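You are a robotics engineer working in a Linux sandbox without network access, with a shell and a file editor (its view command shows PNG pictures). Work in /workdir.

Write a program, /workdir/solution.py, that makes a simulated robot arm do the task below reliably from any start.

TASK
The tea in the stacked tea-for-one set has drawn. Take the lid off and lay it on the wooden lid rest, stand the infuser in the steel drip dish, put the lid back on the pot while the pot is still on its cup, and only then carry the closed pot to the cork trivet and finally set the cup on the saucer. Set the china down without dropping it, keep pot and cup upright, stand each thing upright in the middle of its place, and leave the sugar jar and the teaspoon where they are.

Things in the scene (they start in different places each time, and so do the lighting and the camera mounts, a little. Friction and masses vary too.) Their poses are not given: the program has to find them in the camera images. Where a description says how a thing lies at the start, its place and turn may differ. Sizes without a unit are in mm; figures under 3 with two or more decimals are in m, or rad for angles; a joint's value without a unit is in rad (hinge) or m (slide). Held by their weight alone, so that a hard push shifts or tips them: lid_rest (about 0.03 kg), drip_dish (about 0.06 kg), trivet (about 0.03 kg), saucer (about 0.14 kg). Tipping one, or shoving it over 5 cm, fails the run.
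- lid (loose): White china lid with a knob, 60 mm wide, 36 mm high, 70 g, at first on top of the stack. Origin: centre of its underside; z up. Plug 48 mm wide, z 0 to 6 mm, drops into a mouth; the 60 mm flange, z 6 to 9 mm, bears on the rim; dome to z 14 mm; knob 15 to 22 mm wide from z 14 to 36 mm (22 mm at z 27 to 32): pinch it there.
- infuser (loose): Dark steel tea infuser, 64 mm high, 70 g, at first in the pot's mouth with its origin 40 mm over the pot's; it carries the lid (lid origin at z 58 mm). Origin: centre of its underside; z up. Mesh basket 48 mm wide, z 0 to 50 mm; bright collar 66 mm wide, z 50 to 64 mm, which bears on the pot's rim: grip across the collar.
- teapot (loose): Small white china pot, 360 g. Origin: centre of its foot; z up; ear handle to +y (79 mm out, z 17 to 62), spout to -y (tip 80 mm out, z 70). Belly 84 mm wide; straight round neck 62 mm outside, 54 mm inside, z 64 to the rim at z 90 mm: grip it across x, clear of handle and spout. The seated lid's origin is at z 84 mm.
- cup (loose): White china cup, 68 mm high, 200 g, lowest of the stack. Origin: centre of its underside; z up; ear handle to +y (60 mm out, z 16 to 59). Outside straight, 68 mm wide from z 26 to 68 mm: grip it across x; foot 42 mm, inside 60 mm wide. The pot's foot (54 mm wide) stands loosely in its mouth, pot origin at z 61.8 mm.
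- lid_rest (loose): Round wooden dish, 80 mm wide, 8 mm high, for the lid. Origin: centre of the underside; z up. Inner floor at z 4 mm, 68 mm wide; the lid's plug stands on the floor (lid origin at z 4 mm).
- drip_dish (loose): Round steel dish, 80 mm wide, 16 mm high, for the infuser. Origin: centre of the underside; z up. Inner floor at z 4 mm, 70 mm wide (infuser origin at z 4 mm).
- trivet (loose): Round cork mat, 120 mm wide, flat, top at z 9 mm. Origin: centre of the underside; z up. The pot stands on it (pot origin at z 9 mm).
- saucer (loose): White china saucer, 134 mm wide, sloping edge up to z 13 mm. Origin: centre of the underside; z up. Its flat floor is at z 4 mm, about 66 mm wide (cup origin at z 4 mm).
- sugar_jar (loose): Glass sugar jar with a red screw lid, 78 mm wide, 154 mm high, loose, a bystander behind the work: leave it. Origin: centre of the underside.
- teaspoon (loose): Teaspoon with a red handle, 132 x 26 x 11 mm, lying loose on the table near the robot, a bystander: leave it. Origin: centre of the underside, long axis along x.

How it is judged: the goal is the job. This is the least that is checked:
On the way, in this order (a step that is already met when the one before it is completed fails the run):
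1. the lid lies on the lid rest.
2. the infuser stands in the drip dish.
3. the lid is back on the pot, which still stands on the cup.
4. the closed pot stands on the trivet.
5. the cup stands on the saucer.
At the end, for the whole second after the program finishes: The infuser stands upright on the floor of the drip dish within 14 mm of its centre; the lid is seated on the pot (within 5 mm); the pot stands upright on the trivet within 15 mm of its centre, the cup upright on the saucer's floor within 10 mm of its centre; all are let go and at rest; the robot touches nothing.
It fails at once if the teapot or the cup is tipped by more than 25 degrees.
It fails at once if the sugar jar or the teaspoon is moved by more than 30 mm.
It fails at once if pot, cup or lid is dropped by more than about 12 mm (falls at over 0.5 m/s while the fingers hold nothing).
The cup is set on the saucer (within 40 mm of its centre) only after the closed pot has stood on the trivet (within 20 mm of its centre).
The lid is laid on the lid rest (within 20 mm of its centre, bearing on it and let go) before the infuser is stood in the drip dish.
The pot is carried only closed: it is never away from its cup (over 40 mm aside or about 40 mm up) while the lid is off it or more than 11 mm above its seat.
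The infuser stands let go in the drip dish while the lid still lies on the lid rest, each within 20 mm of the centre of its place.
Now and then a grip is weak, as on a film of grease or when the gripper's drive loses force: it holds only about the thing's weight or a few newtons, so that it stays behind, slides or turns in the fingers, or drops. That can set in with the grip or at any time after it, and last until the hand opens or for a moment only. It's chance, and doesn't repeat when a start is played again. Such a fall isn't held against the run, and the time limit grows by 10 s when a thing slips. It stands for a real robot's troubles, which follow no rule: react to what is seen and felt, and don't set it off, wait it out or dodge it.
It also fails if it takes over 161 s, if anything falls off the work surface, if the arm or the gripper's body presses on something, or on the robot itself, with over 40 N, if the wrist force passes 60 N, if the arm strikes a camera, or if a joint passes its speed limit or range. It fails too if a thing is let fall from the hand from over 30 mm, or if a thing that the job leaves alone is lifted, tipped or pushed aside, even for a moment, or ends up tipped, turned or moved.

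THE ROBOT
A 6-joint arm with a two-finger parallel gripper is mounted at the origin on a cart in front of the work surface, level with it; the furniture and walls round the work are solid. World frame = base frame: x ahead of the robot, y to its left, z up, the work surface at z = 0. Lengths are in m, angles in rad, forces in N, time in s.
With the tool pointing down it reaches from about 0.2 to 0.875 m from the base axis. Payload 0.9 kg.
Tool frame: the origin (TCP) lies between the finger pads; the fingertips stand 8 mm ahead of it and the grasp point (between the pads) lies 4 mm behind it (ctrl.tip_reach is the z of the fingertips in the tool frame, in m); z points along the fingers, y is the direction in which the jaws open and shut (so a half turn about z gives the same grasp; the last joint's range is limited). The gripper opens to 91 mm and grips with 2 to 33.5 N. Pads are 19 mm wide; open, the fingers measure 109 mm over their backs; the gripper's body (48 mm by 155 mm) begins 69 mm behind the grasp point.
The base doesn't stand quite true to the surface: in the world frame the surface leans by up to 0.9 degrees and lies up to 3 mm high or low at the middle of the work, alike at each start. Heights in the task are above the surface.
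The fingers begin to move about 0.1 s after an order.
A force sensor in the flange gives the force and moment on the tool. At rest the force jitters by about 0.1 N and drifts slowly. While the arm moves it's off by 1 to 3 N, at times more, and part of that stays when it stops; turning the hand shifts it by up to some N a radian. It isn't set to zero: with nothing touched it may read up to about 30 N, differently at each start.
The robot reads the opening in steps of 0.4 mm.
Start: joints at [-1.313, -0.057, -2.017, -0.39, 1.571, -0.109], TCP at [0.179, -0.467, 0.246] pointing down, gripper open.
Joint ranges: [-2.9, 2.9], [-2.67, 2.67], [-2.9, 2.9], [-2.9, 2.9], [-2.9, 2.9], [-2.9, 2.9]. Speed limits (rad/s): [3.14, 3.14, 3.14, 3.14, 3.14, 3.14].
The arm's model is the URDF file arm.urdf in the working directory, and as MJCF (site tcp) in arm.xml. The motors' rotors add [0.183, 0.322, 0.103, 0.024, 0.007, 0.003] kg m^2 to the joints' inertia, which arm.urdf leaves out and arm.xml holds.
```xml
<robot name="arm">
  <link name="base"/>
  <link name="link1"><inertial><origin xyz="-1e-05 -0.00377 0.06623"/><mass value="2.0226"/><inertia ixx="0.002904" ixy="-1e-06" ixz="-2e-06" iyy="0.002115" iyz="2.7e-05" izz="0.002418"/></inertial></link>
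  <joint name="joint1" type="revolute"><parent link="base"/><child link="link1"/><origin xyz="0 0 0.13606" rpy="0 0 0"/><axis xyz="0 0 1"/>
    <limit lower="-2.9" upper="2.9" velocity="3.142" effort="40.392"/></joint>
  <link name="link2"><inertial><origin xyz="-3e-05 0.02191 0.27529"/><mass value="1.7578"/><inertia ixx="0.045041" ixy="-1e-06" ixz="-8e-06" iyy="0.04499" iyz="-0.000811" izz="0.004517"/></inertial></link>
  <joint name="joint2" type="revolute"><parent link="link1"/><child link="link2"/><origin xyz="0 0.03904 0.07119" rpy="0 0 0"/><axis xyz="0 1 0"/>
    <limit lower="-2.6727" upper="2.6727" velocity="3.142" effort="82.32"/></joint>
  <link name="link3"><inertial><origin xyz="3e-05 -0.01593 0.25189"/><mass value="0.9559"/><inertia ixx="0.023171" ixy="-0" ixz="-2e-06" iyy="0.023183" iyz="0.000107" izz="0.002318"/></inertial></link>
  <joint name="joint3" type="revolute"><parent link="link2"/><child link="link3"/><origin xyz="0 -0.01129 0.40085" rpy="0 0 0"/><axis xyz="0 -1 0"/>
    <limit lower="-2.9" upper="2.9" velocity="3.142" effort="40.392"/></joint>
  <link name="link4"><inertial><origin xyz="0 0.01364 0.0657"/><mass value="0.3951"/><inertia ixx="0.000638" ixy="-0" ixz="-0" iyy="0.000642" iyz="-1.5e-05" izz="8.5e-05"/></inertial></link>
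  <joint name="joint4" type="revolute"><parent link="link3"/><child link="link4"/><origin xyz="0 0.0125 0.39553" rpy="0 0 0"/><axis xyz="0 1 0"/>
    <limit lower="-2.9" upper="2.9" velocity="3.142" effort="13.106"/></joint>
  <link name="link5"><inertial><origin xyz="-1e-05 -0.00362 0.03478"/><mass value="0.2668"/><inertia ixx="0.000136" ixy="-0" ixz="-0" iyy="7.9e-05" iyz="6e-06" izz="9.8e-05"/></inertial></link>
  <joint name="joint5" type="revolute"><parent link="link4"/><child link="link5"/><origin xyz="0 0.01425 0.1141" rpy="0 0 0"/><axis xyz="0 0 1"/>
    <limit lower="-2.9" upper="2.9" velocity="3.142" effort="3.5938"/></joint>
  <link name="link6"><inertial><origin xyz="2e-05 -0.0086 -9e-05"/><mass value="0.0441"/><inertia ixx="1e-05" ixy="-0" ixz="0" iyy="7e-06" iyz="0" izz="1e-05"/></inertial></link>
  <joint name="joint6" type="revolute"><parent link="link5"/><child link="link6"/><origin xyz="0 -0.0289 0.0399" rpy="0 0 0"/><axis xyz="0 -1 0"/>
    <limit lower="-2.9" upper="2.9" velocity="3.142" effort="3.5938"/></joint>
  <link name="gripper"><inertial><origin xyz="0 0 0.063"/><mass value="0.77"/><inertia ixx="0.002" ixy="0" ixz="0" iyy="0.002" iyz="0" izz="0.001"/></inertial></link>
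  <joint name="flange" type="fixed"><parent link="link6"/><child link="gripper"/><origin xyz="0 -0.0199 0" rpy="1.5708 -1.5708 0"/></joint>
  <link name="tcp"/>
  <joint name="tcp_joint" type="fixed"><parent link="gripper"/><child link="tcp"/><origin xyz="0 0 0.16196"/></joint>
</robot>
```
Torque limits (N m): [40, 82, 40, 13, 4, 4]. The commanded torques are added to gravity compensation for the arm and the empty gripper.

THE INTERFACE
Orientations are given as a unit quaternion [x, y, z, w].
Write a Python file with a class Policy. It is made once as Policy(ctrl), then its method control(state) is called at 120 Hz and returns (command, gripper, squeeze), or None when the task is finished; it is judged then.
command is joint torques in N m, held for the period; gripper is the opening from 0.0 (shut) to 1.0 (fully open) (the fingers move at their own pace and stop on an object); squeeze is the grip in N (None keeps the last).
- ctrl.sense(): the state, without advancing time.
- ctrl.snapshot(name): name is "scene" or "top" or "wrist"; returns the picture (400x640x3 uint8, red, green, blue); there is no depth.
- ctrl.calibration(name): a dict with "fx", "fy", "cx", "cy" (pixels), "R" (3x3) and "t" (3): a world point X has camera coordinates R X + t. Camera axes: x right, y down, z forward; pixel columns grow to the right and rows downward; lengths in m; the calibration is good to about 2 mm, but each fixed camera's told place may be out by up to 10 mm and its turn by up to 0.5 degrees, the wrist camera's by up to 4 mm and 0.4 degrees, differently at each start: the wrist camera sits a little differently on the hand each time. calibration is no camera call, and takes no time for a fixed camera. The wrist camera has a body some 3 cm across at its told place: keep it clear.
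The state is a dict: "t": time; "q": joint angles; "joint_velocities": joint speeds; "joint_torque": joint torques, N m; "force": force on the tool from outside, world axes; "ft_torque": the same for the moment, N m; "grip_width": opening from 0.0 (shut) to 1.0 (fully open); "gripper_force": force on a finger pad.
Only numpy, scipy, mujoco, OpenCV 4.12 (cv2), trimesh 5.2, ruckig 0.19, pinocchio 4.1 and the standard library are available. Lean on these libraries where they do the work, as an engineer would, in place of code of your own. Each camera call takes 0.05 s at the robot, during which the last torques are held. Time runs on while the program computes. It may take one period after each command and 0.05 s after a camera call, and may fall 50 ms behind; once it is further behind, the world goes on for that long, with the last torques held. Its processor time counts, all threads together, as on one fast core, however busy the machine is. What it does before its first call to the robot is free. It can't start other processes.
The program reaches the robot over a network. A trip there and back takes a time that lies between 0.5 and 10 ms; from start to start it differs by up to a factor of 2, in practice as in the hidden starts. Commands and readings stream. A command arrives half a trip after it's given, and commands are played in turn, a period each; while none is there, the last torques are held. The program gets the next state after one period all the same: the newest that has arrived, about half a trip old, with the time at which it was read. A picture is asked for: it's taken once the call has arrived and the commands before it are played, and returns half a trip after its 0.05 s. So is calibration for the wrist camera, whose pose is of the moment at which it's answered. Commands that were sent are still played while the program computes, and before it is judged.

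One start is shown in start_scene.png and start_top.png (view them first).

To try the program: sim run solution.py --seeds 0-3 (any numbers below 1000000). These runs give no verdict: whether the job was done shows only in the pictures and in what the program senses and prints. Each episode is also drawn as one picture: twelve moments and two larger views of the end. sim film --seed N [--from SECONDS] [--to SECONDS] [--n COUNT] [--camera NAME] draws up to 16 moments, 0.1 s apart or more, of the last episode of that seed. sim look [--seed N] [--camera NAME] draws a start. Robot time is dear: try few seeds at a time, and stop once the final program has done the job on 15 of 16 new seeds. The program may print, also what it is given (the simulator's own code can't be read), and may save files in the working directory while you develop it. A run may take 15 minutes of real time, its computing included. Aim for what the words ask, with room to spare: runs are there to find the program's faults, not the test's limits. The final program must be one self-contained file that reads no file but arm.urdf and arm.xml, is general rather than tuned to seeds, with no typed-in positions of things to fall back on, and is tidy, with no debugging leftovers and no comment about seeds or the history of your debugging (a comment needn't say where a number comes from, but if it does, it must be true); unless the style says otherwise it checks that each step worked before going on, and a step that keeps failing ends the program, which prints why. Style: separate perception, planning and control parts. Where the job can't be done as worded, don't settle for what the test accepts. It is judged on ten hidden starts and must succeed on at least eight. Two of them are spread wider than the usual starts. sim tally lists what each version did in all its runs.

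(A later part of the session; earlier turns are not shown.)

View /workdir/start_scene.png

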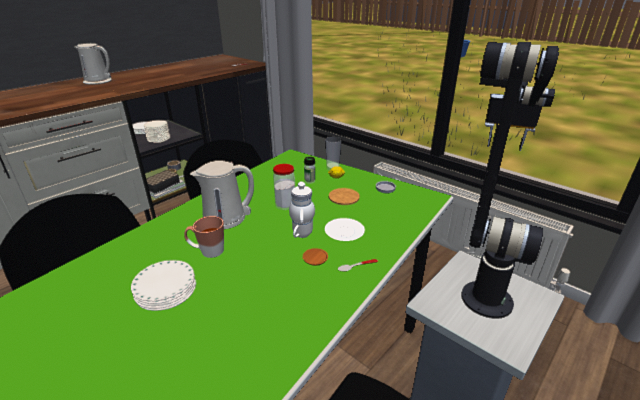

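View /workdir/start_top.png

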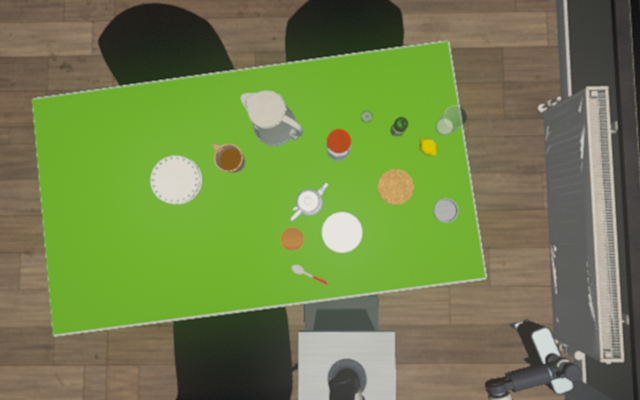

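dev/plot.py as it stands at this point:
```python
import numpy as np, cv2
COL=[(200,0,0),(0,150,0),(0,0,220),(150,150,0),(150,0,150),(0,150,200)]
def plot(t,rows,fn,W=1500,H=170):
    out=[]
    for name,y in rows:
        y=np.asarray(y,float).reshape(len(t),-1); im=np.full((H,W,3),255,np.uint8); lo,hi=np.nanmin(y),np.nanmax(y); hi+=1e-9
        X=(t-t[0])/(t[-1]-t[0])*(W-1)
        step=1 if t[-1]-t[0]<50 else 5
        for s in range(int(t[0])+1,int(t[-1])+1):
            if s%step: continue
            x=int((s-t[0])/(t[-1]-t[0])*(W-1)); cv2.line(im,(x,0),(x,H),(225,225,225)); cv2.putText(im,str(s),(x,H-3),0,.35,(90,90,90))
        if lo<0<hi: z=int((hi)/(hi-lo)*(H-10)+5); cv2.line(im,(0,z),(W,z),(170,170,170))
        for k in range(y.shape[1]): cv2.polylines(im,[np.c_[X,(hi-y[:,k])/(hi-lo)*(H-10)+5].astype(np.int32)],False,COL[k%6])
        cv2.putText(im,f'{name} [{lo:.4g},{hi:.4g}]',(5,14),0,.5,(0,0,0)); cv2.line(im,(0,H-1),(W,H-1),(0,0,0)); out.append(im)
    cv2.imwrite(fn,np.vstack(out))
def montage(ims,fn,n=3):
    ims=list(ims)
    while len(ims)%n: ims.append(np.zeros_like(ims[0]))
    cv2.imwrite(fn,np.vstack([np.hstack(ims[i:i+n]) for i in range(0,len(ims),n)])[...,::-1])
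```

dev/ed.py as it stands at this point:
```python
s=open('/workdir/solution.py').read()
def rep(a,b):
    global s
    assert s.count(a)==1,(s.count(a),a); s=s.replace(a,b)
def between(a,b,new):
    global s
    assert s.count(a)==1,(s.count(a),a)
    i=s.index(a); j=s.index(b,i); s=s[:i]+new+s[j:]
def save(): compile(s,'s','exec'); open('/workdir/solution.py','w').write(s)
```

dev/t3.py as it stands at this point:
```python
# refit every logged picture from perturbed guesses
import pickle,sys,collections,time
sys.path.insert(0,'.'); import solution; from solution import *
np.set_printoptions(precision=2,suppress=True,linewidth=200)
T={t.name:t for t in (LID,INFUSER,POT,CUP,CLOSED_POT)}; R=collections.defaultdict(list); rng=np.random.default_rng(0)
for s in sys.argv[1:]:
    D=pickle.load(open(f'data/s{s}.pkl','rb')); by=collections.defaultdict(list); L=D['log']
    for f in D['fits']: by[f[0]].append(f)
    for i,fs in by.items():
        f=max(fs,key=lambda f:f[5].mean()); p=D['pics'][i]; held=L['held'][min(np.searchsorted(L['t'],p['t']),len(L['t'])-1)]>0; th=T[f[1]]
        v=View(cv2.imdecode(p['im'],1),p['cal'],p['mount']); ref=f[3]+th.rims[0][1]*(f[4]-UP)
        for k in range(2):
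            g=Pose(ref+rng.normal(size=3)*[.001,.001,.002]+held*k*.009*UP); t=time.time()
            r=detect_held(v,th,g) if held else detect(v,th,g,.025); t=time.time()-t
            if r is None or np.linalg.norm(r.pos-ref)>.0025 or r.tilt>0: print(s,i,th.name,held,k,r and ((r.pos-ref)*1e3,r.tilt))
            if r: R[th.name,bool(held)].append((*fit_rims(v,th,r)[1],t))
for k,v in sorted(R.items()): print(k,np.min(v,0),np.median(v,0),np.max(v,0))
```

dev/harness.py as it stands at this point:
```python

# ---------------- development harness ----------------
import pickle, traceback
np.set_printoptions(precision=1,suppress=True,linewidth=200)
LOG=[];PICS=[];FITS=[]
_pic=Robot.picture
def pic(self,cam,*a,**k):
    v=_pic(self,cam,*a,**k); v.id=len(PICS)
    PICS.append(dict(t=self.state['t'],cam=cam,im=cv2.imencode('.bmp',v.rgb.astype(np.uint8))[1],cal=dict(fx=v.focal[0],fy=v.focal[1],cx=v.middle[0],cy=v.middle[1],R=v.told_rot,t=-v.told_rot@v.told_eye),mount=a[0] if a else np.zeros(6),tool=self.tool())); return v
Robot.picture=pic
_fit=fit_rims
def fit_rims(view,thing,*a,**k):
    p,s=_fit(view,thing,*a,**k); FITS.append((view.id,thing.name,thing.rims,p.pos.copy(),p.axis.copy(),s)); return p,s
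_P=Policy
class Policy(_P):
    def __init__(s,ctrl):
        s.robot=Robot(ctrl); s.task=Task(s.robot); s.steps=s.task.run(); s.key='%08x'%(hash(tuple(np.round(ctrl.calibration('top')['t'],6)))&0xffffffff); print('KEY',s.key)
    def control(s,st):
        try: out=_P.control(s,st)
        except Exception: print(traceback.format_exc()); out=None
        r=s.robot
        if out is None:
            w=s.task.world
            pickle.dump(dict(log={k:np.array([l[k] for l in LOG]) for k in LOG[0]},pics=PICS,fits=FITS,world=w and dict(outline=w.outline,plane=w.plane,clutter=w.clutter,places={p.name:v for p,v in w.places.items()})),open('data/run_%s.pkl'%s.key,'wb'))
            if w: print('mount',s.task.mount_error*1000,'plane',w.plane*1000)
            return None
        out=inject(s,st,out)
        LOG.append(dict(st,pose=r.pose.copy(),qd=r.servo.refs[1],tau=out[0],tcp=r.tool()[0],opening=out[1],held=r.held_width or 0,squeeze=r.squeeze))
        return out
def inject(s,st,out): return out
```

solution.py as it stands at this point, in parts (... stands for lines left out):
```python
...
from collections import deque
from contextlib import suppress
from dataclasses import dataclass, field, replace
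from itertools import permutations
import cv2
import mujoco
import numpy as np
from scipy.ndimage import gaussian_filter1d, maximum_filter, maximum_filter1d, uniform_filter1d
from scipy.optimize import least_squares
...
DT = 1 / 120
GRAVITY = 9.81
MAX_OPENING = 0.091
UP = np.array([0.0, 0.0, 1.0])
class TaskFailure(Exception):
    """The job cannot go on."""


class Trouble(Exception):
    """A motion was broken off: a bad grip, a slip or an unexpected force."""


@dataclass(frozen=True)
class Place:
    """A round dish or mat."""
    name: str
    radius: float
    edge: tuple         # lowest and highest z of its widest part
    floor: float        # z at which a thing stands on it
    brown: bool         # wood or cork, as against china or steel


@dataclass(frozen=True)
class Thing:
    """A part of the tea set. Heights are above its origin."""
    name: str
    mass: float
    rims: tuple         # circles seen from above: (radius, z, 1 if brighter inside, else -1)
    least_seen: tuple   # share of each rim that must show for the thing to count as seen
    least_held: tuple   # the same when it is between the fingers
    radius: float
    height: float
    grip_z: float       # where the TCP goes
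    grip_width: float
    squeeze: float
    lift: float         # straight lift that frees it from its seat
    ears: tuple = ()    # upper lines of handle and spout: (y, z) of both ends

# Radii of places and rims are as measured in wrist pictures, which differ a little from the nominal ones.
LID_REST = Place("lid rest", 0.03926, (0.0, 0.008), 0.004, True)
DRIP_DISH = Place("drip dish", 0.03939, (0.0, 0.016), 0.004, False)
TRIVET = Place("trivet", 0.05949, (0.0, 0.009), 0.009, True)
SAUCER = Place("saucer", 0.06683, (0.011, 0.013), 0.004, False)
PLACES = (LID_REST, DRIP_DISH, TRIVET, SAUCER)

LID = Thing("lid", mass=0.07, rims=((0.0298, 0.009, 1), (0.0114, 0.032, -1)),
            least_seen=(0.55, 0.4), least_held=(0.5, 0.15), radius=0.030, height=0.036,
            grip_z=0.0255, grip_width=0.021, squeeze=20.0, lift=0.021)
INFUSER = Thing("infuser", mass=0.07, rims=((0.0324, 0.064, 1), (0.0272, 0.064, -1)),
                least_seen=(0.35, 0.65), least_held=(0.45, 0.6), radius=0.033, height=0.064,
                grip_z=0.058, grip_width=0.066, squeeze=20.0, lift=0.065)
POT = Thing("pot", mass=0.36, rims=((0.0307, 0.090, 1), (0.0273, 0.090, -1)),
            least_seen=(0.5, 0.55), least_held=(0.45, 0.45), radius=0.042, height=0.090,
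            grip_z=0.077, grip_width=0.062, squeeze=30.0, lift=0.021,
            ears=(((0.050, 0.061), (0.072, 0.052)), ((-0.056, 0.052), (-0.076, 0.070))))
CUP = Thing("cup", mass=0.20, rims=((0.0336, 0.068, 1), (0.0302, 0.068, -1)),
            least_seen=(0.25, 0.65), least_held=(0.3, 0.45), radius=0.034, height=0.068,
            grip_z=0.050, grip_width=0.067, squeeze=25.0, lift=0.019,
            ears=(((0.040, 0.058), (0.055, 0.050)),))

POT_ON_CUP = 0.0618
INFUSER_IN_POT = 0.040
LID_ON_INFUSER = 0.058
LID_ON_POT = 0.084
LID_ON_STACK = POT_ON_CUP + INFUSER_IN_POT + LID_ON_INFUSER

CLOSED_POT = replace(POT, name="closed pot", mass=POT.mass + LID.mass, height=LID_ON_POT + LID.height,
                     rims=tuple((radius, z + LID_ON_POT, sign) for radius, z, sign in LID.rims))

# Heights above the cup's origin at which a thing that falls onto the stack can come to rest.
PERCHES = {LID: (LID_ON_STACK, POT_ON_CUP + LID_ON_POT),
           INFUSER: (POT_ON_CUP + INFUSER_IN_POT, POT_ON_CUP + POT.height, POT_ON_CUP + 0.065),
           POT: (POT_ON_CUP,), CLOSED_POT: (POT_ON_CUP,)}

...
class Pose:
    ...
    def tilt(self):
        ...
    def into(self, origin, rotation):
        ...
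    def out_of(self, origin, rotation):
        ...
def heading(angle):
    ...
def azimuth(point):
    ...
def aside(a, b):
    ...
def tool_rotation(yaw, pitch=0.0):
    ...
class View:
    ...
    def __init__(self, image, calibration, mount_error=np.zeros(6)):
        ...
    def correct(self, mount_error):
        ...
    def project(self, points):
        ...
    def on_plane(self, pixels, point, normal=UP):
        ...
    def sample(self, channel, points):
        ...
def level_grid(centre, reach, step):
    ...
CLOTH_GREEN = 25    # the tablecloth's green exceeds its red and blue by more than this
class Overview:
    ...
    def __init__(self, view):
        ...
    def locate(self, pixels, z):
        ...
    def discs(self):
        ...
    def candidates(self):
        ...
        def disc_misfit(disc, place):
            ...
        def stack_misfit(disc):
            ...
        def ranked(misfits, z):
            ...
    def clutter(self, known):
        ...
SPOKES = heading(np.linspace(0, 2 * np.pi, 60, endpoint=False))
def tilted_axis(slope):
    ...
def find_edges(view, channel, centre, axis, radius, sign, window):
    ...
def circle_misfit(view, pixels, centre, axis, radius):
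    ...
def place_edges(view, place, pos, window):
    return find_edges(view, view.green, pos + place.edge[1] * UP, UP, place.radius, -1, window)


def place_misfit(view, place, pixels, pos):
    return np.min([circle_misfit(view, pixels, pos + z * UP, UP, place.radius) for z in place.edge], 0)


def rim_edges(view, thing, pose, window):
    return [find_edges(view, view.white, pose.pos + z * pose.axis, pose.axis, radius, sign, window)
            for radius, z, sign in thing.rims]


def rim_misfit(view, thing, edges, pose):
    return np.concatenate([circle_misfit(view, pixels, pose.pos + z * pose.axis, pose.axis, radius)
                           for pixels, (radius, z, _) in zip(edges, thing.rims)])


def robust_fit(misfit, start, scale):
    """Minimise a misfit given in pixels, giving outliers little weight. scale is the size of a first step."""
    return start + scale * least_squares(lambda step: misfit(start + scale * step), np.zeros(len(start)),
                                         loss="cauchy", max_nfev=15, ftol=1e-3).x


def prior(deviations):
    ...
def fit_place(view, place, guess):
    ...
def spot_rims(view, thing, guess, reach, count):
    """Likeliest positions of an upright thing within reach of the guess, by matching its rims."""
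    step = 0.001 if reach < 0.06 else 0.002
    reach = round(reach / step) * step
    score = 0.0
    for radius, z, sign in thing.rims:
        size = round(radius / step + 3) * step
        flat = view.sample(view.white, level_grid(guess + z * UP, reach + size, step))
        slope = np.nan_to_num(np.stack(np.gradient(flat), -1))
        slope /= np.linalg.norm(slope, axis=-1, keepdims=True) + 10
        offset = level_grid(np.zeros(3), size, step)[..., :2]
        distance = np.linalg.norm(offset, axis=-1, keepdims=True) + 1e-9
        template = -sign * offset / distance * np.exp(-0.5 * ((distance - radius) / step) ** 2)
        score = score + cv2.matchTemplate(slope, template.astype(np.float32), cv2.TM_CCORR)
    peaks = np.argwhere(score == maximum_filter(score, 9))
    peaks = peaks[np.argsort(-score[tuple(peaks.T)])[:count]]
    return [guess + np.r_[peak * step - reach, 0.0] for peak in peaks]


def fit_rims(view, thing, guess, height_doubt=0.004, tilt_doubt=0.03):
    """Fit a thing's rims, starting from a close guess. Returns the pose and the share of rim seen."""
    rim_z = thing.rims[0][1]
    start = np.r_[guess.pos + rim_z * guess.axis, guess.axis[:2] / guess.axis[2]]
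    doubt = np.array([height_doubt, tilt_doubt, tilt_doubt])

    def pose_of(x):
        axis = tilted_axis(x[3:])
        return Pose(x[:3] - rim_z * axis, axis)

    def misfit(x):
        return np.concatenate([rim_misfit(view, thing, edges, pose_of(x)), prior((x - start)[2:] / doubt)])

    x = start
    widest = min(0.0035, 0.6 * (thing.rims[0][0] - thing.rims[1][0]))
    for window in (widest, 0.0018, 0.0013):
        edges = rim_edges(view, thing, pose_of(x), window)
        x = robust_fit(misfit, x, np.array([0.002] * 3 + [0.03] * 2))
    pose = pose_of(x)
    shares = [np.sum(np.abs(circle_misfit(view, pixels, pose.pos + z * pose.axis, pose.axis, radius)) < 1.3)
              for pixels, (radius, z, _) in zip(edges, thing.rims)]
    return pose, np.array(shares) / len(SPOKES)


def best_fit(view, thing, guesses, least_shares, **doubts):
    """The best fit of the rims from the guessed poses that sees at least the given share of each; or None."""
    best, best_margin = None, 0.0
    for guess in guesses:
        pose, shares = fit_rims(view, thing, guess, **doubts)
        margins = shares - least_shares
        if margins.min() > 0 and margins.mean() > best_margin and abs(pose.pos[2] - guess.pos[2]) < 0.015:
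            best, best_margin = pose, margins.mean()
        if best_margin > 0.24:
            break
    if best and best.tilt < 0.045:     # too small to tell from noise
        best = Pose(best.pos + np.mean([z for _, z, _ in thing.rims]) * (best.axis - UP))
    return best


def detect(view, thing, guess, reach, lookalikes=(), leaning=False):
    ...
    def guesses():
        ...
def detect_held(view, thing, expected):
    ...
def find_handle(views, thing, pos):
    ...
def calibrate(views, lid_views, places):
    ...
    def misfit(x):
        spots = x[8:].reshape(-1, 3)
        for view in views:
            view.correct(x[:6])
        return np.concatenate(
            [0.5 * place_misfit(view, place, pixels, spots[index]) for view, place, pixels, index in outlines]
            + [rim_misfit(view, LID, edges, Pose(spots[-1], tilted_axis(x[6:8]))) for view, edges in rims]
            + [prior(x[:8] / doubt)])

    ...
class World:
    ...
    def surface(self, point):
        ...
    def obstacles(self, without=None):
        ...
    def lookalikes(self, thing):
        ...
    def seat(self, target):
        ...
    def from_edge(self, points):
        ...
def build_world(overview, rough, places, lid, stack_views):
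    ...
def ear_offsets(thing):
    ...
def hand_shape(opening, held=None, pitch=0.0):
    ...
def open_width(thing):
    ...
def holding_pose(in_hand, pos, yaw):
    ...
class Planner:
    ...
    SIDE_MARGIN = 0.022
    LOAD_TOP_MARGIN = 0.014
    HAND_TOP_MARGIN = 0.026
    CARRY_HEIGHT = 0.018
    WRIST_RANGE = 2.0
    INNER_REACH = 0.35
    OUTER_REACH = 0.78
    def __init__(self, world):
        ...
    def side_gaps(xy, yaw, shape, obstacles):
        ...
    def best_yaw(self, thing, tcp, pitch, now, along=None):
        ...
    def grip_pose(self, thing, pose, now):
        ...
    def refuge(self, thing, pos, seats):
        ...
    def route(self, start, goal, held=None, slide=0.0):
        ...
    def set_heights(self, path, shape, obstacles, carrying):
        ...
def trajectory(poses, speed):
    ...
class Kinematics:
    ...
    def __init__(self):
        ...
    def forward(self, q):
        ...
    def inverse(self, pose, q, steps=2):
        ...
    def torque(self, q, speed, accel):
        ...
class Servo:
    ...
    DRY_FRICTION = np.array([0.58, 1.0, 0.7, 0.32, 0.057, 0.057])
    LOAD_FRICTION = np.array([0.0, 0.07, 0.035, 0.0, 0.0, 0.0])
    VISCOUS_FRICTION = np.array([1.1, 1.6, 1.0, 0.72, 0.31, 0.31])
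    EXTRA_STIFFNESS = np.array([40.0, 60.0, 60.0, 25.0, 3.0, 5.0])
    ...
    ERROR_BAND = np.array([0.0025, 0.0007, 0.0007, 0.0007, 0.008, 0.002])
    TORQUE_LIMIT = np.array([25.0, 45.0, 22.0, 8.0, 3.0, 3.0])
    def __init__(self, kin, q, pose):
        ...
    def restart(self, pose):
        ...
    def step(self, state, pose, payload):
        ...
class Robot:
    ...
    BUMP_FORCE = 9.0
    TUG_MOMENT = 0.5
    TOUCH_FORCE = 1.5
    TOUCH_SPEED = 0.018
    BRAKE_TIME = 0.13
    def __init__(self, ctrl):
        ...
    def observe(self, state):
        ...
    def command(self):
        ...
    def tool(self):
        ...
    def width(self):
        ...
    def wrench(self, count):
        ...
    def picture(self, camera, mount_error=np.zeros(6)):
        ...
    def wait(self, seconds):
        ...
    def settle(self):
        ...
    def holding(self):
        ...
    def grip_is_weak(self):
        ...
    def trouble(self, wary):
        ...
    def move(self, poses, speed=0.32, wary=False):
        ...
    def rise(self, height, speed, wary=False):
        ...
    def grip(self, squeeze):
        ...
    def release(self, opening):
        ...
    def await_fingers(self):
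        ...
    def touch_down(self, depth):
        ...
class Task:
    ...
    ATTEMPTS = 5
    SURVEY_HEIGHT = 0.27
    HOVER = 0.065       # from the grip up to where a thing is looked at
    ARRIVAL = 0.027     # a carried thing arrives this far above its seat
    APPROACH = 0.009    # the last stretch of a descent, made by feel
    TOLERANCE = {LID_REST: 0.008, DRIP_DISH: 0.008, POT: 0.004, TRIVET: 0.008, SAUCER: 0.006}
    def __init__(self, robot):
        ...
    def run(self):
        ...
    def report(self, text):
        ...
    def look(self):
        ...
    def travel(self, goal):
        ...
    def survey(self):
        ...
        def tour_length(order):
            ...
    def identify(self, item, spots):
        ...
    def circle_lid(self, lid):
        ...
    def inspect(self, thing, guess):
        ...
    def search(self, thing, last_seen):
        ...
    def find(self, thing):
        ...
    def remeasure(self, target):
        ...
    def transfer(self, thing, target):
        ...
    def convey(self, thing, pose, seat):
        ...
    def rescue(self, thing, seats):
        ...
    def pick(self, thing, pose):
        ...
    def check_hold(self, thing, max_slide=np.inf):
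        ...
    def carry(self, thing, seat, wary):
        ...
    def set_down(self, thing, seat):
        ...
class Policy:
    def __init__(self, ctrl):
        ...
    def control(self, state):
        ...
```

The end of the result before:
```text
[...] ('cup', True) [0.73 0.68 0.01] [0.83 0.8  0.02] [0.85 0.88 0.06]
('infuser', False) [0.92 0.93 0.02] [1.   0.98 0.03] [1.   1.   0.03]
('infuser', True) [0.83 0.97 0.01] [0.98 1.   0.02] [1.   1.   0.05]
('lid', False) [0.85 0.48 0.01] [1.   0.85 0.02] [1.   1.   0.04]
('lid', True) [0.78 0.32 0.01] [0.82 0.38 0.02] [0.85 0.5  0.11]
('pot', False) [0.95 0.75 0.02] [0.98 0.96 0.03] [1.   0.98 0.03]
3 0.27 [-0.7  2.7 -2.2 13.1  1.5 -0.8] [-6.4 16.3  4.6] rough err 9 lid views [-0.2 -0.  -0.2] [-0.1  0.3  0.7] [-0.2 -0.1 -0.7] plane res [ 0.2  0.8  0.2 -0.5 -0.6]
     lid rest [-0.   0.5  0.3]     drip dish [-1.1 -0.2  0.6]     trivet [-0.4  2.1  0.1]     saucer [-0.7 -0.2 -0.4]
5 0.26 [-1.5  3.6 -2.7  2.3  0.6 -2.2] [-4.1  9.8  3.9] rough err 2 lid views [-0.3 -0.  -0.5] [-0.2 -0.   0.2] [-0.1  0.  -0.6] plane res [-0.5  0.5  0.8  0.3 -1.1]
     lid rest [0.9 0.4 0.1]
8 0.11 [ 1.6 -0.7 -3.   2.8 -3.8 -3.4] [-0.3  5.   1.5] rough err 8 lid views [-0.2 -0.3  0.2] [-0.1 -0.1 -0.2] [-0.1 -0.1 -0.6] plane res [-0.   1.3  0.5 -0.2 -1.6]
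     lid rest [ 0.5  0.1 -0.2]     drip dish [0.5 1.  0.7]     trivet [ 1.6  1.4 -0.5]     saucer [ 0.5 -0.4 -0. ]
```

```bash
cd /workdir; python - <<'E'
import pickle,sys
sys.path.insert(0,'.');sys.path.insert(0,'dev'); from solution import *; from plot import *
o=[]
for s,i in[(4,22),(4,23),(4,24),(8,18),(8,19),(8,20)]:
    D=pickle.load(open(f'data/s{s}.pkl','rb')); p=D['pics'][i]; im=cv2.imdecode(p['im'],1); o.append(cv2.resize(im[120:400,190:470],None,fx=2,fy=2,interpolation=cv2.INTER_CUBIC))
    for f in D['fits']:
        if f[0]==i: print(s,i,((f[3]-p['tool'][0])@p['tool'][1]*1e3).round(1),np.degrees(f[4]@p['tool'][1])[:2].round(1),f[5].round(2))
montage(o,'m.png')
E
```

View /workdir/m.png

```text
4 22 [ -1.4   0.3 141.8] [ 1.4 -0.4] [0.92 0.82]
4 23 [-3.  -0.1 77.7] [1.8 0.1] [0.68 0.38]
4 24 [-4.2 -0.8 77.7] [2.4 0.2] [0.65 0.38]
8 18 [-0.2  0.5 26.5] [ 0.9 -0. ] [0.82 0.38]
8 19 [-2.4  0.5 27.8] [5.4 0.1] [0.78 0.48]
8 20 [-1.3  0.  89. ] [2.8 0.3] [0.9  0.85]
```

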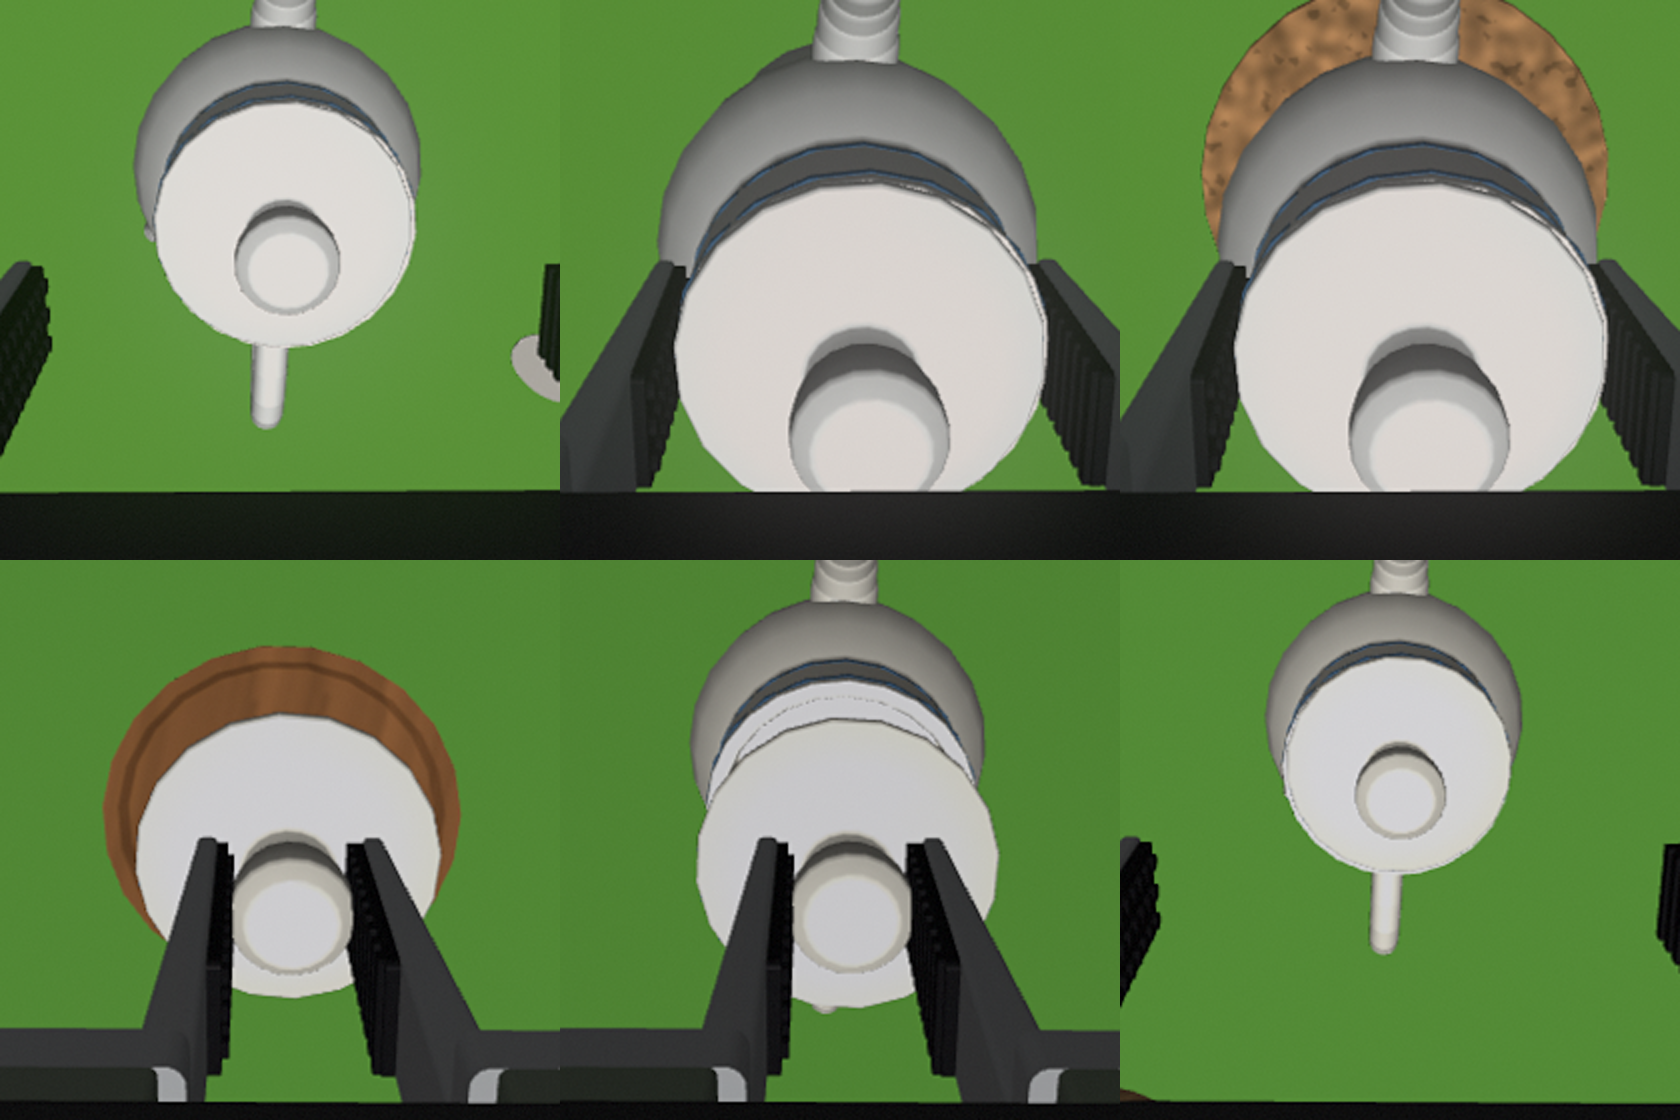

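```bash
cd /workdir; python - <<'E'
import sys; sys.path.insert(0,'dev'); from ed import *
import ed
rep('''@dataclass(frozen=True)
class Thing''','''@dataclass(frozen=True)
class Rim:
    """A circular edge that shows from above."""
    radius: float
    z: float
    sign: int           # 1 if it is brighter inside, -1 if outside
    wall: float = 0.0   # height of the wall under it that is part of the same outline


@dataclass(frozen=True)
class Thing''')
between("    rims: tuple  ","\n","    rims: tuple         # the wider one first")
rep("((0.0298, 0.009, 1), (0.0114, 0.032, -1))","(Rim(0.0298, 0.009, 1), Rim(0.0111, 0.032, -1, wall=0.005))")
rep("((0.0324, 0.064, 1), (0.0272, 0.064, -1))","(Rim(0.0324, 0.064, 1), Rim(0.0272, 0.064, -1))")
rep("((0.0307, 0.090, 1), (0.0273, 0.090, -1))","(Rim(0.0307, 0.090, 1), Rim(0.0273, 0.090, -1))")
rep("((0.0336, 0.068, 1), (0.0302, 0.068, -1))","(Rim(0.0336, 0.068, 1), Rim(0.0302, 0.068, -1))")
rep("rims=tuple((radius, z + LID_ON_POT, sign) for radius, z, sign in LID.rims))","rims=tuple(replace(rim, z=rim.z + LID_ON_POT) for rim in LID.rims),\n                     least_seen=LID.least_seen, least_held=(0.4, 0.1))")
between("def rim_edges","def robust_fit",'''def rim_edges(view, thing, pose, window):
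    return [find_edges(view, view.white, pose.pos + rim.z * pose.axis, pose.axis, rim.radius, rim.sign, window)
            for rim in thing.rims]


def rim_misfits(view, thing, edges, pose):
    return [np.min([circle_misfit(view, pixels, pose.pos + z * pose.axis, pose.axis, rim.radius)
                    for z in {rim.z, rim.z - rim.wall}], axis=0) for pixels, rim in zip(edges, thing.rims)]


''')
rep("[rim_misfit(view, thing, edges, pose_of(x)),","[*rim_misfits(view, thing, edges, pose_of(x)),")
between("    shares = [np.sum","def best_fit",'''    seen = [np.sum(np.abs(misfits) < 1.3) for misfits in rim_misfits(view, thing, edges, pose)]
    return pose, np.array(seen) / len(SPOKES)


''')
rep("[rim_misfit(view, LID, edges, Pose(spots[-1], tilted_axis(x[6:8]))) for view, edges in rims]","[np.concatenate(rim_misfits(view, LID, edges, lid)) for view, edges in rims]")
rep("        spots = x[8:].reshape(-1, 3)\n","        spots = x[8:].reshape(-1, 3)\n        lid = Pose(spots[-1], tilted_axis(x[6:8]))\n")
rep('''    for radius, z, sign in thing.rims:
        size = round(radius / step + 3) * step
        flat = view.sample(view.white, level_grid(guess + z * UP,''','''    for rim in thing.rims:
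        size = round(rim.radius / step + 3) * step
        flat = view.sample(view.white, level_grid(guess + (rim.z - rim.wall / 2) * UP,''')
rep("-sign * offset / distance * np.exp(-0.5 * ((distance - radius)","-rim.sign * offset / distance * np.exp(-0.5 * ((distance - rim.radius)")
rep("np.mean([z for _, z, _ in thing.rims])","thing.rims[0].z")
ed.s=ed.s.replace("rims[0][1]","rims[0].z")
save()
E
sed -i 's/rims\[0\]\[1\]/rims[0].z/' dev/t3.py; sed -i 's/thing.name,thing.rims,/thing.name,[(r.radius,r.z,r.sign) for r in thing.rims],/' dev/harness.py
sed -i 's/R\[th.name,bool(held)\].append((\*fit_rims(v,th,r)\[1\],t))/q=fit_rims(v,th,r); R[th.name,bool(held)].append((*q[1],t,*np.degrees(q[0].axis@p["tool"][1])[:2]))/' dev/t3.py
python dev/t3.py 2 3 4 5 6 7 8; python dev/t2.py 3 5 8;  python dev/show.py 8 30 54
```

```text
15 31.72 infuser [670.1  59.8   7.8] [-0.5 -0.1] tool [  0.9   0.2 123.1] [-0.5 -0.1] [100. 100.]
16 33.42 pot [ 602.7 -114.5   63.6] [-0.2  0.4] tool [ -0.9   0.1 140.8] [ 0.5 -0.2] [98.3 98.3]
17 35.02 lid [476.8  37.2   4.6] [-0.5  1. ] tool [ 0.3 -0.6 92.2] [ 1.  -0.4] [100.  85.]
18 37.46 lid [477.   37.5  23.1] [-0.1  0.9] tool [-0.2  0.5 26.5] [ 0.9 -0. ] [81.7 38.3]
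19 39.54 lid [ 602.3 -116.3  172.3] [1.1 5.2] tool [-2.4  0.5 27.8] [5.4 0.1] [78.3 48.3]
20 43.19 lid [ 602.6 -113.2  149. ] [0.9 2.7] tool [-1.3  0.  89. ] [2.8 0.3] [90. 85.]
21 44.17 closed pot [ 601.5 -117.1   64.4] [0.8 2.5] tool [ -3.2  -0.3 141.3] [2.6 0.3] [86.7 78.3]
22 46.61 closed pot [ 602.8 -114.6   81.9] [0.4 0.9] tool [-0.8  0.1 77.5] [1.  0.3] [88.3 53.3]
23 49.77 closed pot [ 406.9 -354.8   31.8] [0.7 0.6] tool [-0.1  0.4 77.6] [0.8 0.1] [85. 55.]
24 53.0 closed pot [ 404.9 -357.8    9. ] [1.7 1.6] tool [ -3.4   0.9 141.6] [2.4 0.2] [90. 80.]
Traceback (most recent call last):
  File "/workdir/dev/t3.py", line 14, in <module>
    r=detect_held(v,th,g) if held else detect(v,th,g,.025); t=time.time()-t
                                       ~~~~~~^^^^^^^^^^^^^
  File "/workdir/solution.py", line 425, in detect
    pose = best_fit(view, thing, guesses(), thing.least_seen, **doubts)
  File "/workdir/solution.py", line 395, in best_fit
    pose, shares = fit_rims(view, thing, guess, **doubts)
                   ~~~~~~~~^^^^^^^^^^^^^^^^^^^^^^^^^^^^^^
  File "/workdir/solution.py", line 382, in fit_rims
    widest = min(0.0035, 0.6 * (thing.rims[0][0] - thing.rims[1][0]))
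                                ~~~~~~~~~~~~~^^^
TypeError: 'Rim' object is not subscriptable
Traceback (most recent call last):
  File "/workdir/dev/t2.py", line 11, in <module>
    for i in (5,6,7): v=V(i); g=detect(v,LID,g,.055 if i==5 else .02); lv.append((v,g))
                                ~~~~~~^^^^^^^^^^^^^^^^^^^^^^^^^^^^^^^
  File "/workdir/solution.py", line 425, in detect
    pose = best_fit(view, thing, guesses(), thing.least_seen, **doubts)
  File "/workdir/solution.py", line 395, in best_fit
    pose, shares = fit_rims(view, thing, guess, **doubts)
                   ~~~~~~~~^^^^^^^^^^^^^^^^^^^^^^^^^^^^^^
  File "/workdir/solution.py", line 382, in fit_rims
    widest = min(0.0035, 0.6 * (thing.rims[0][0] - thing.rims[1][0]))
                                ~~~~~~~~~~~~~^^^
TypeError: 'Rim' object is not subscriptable
```

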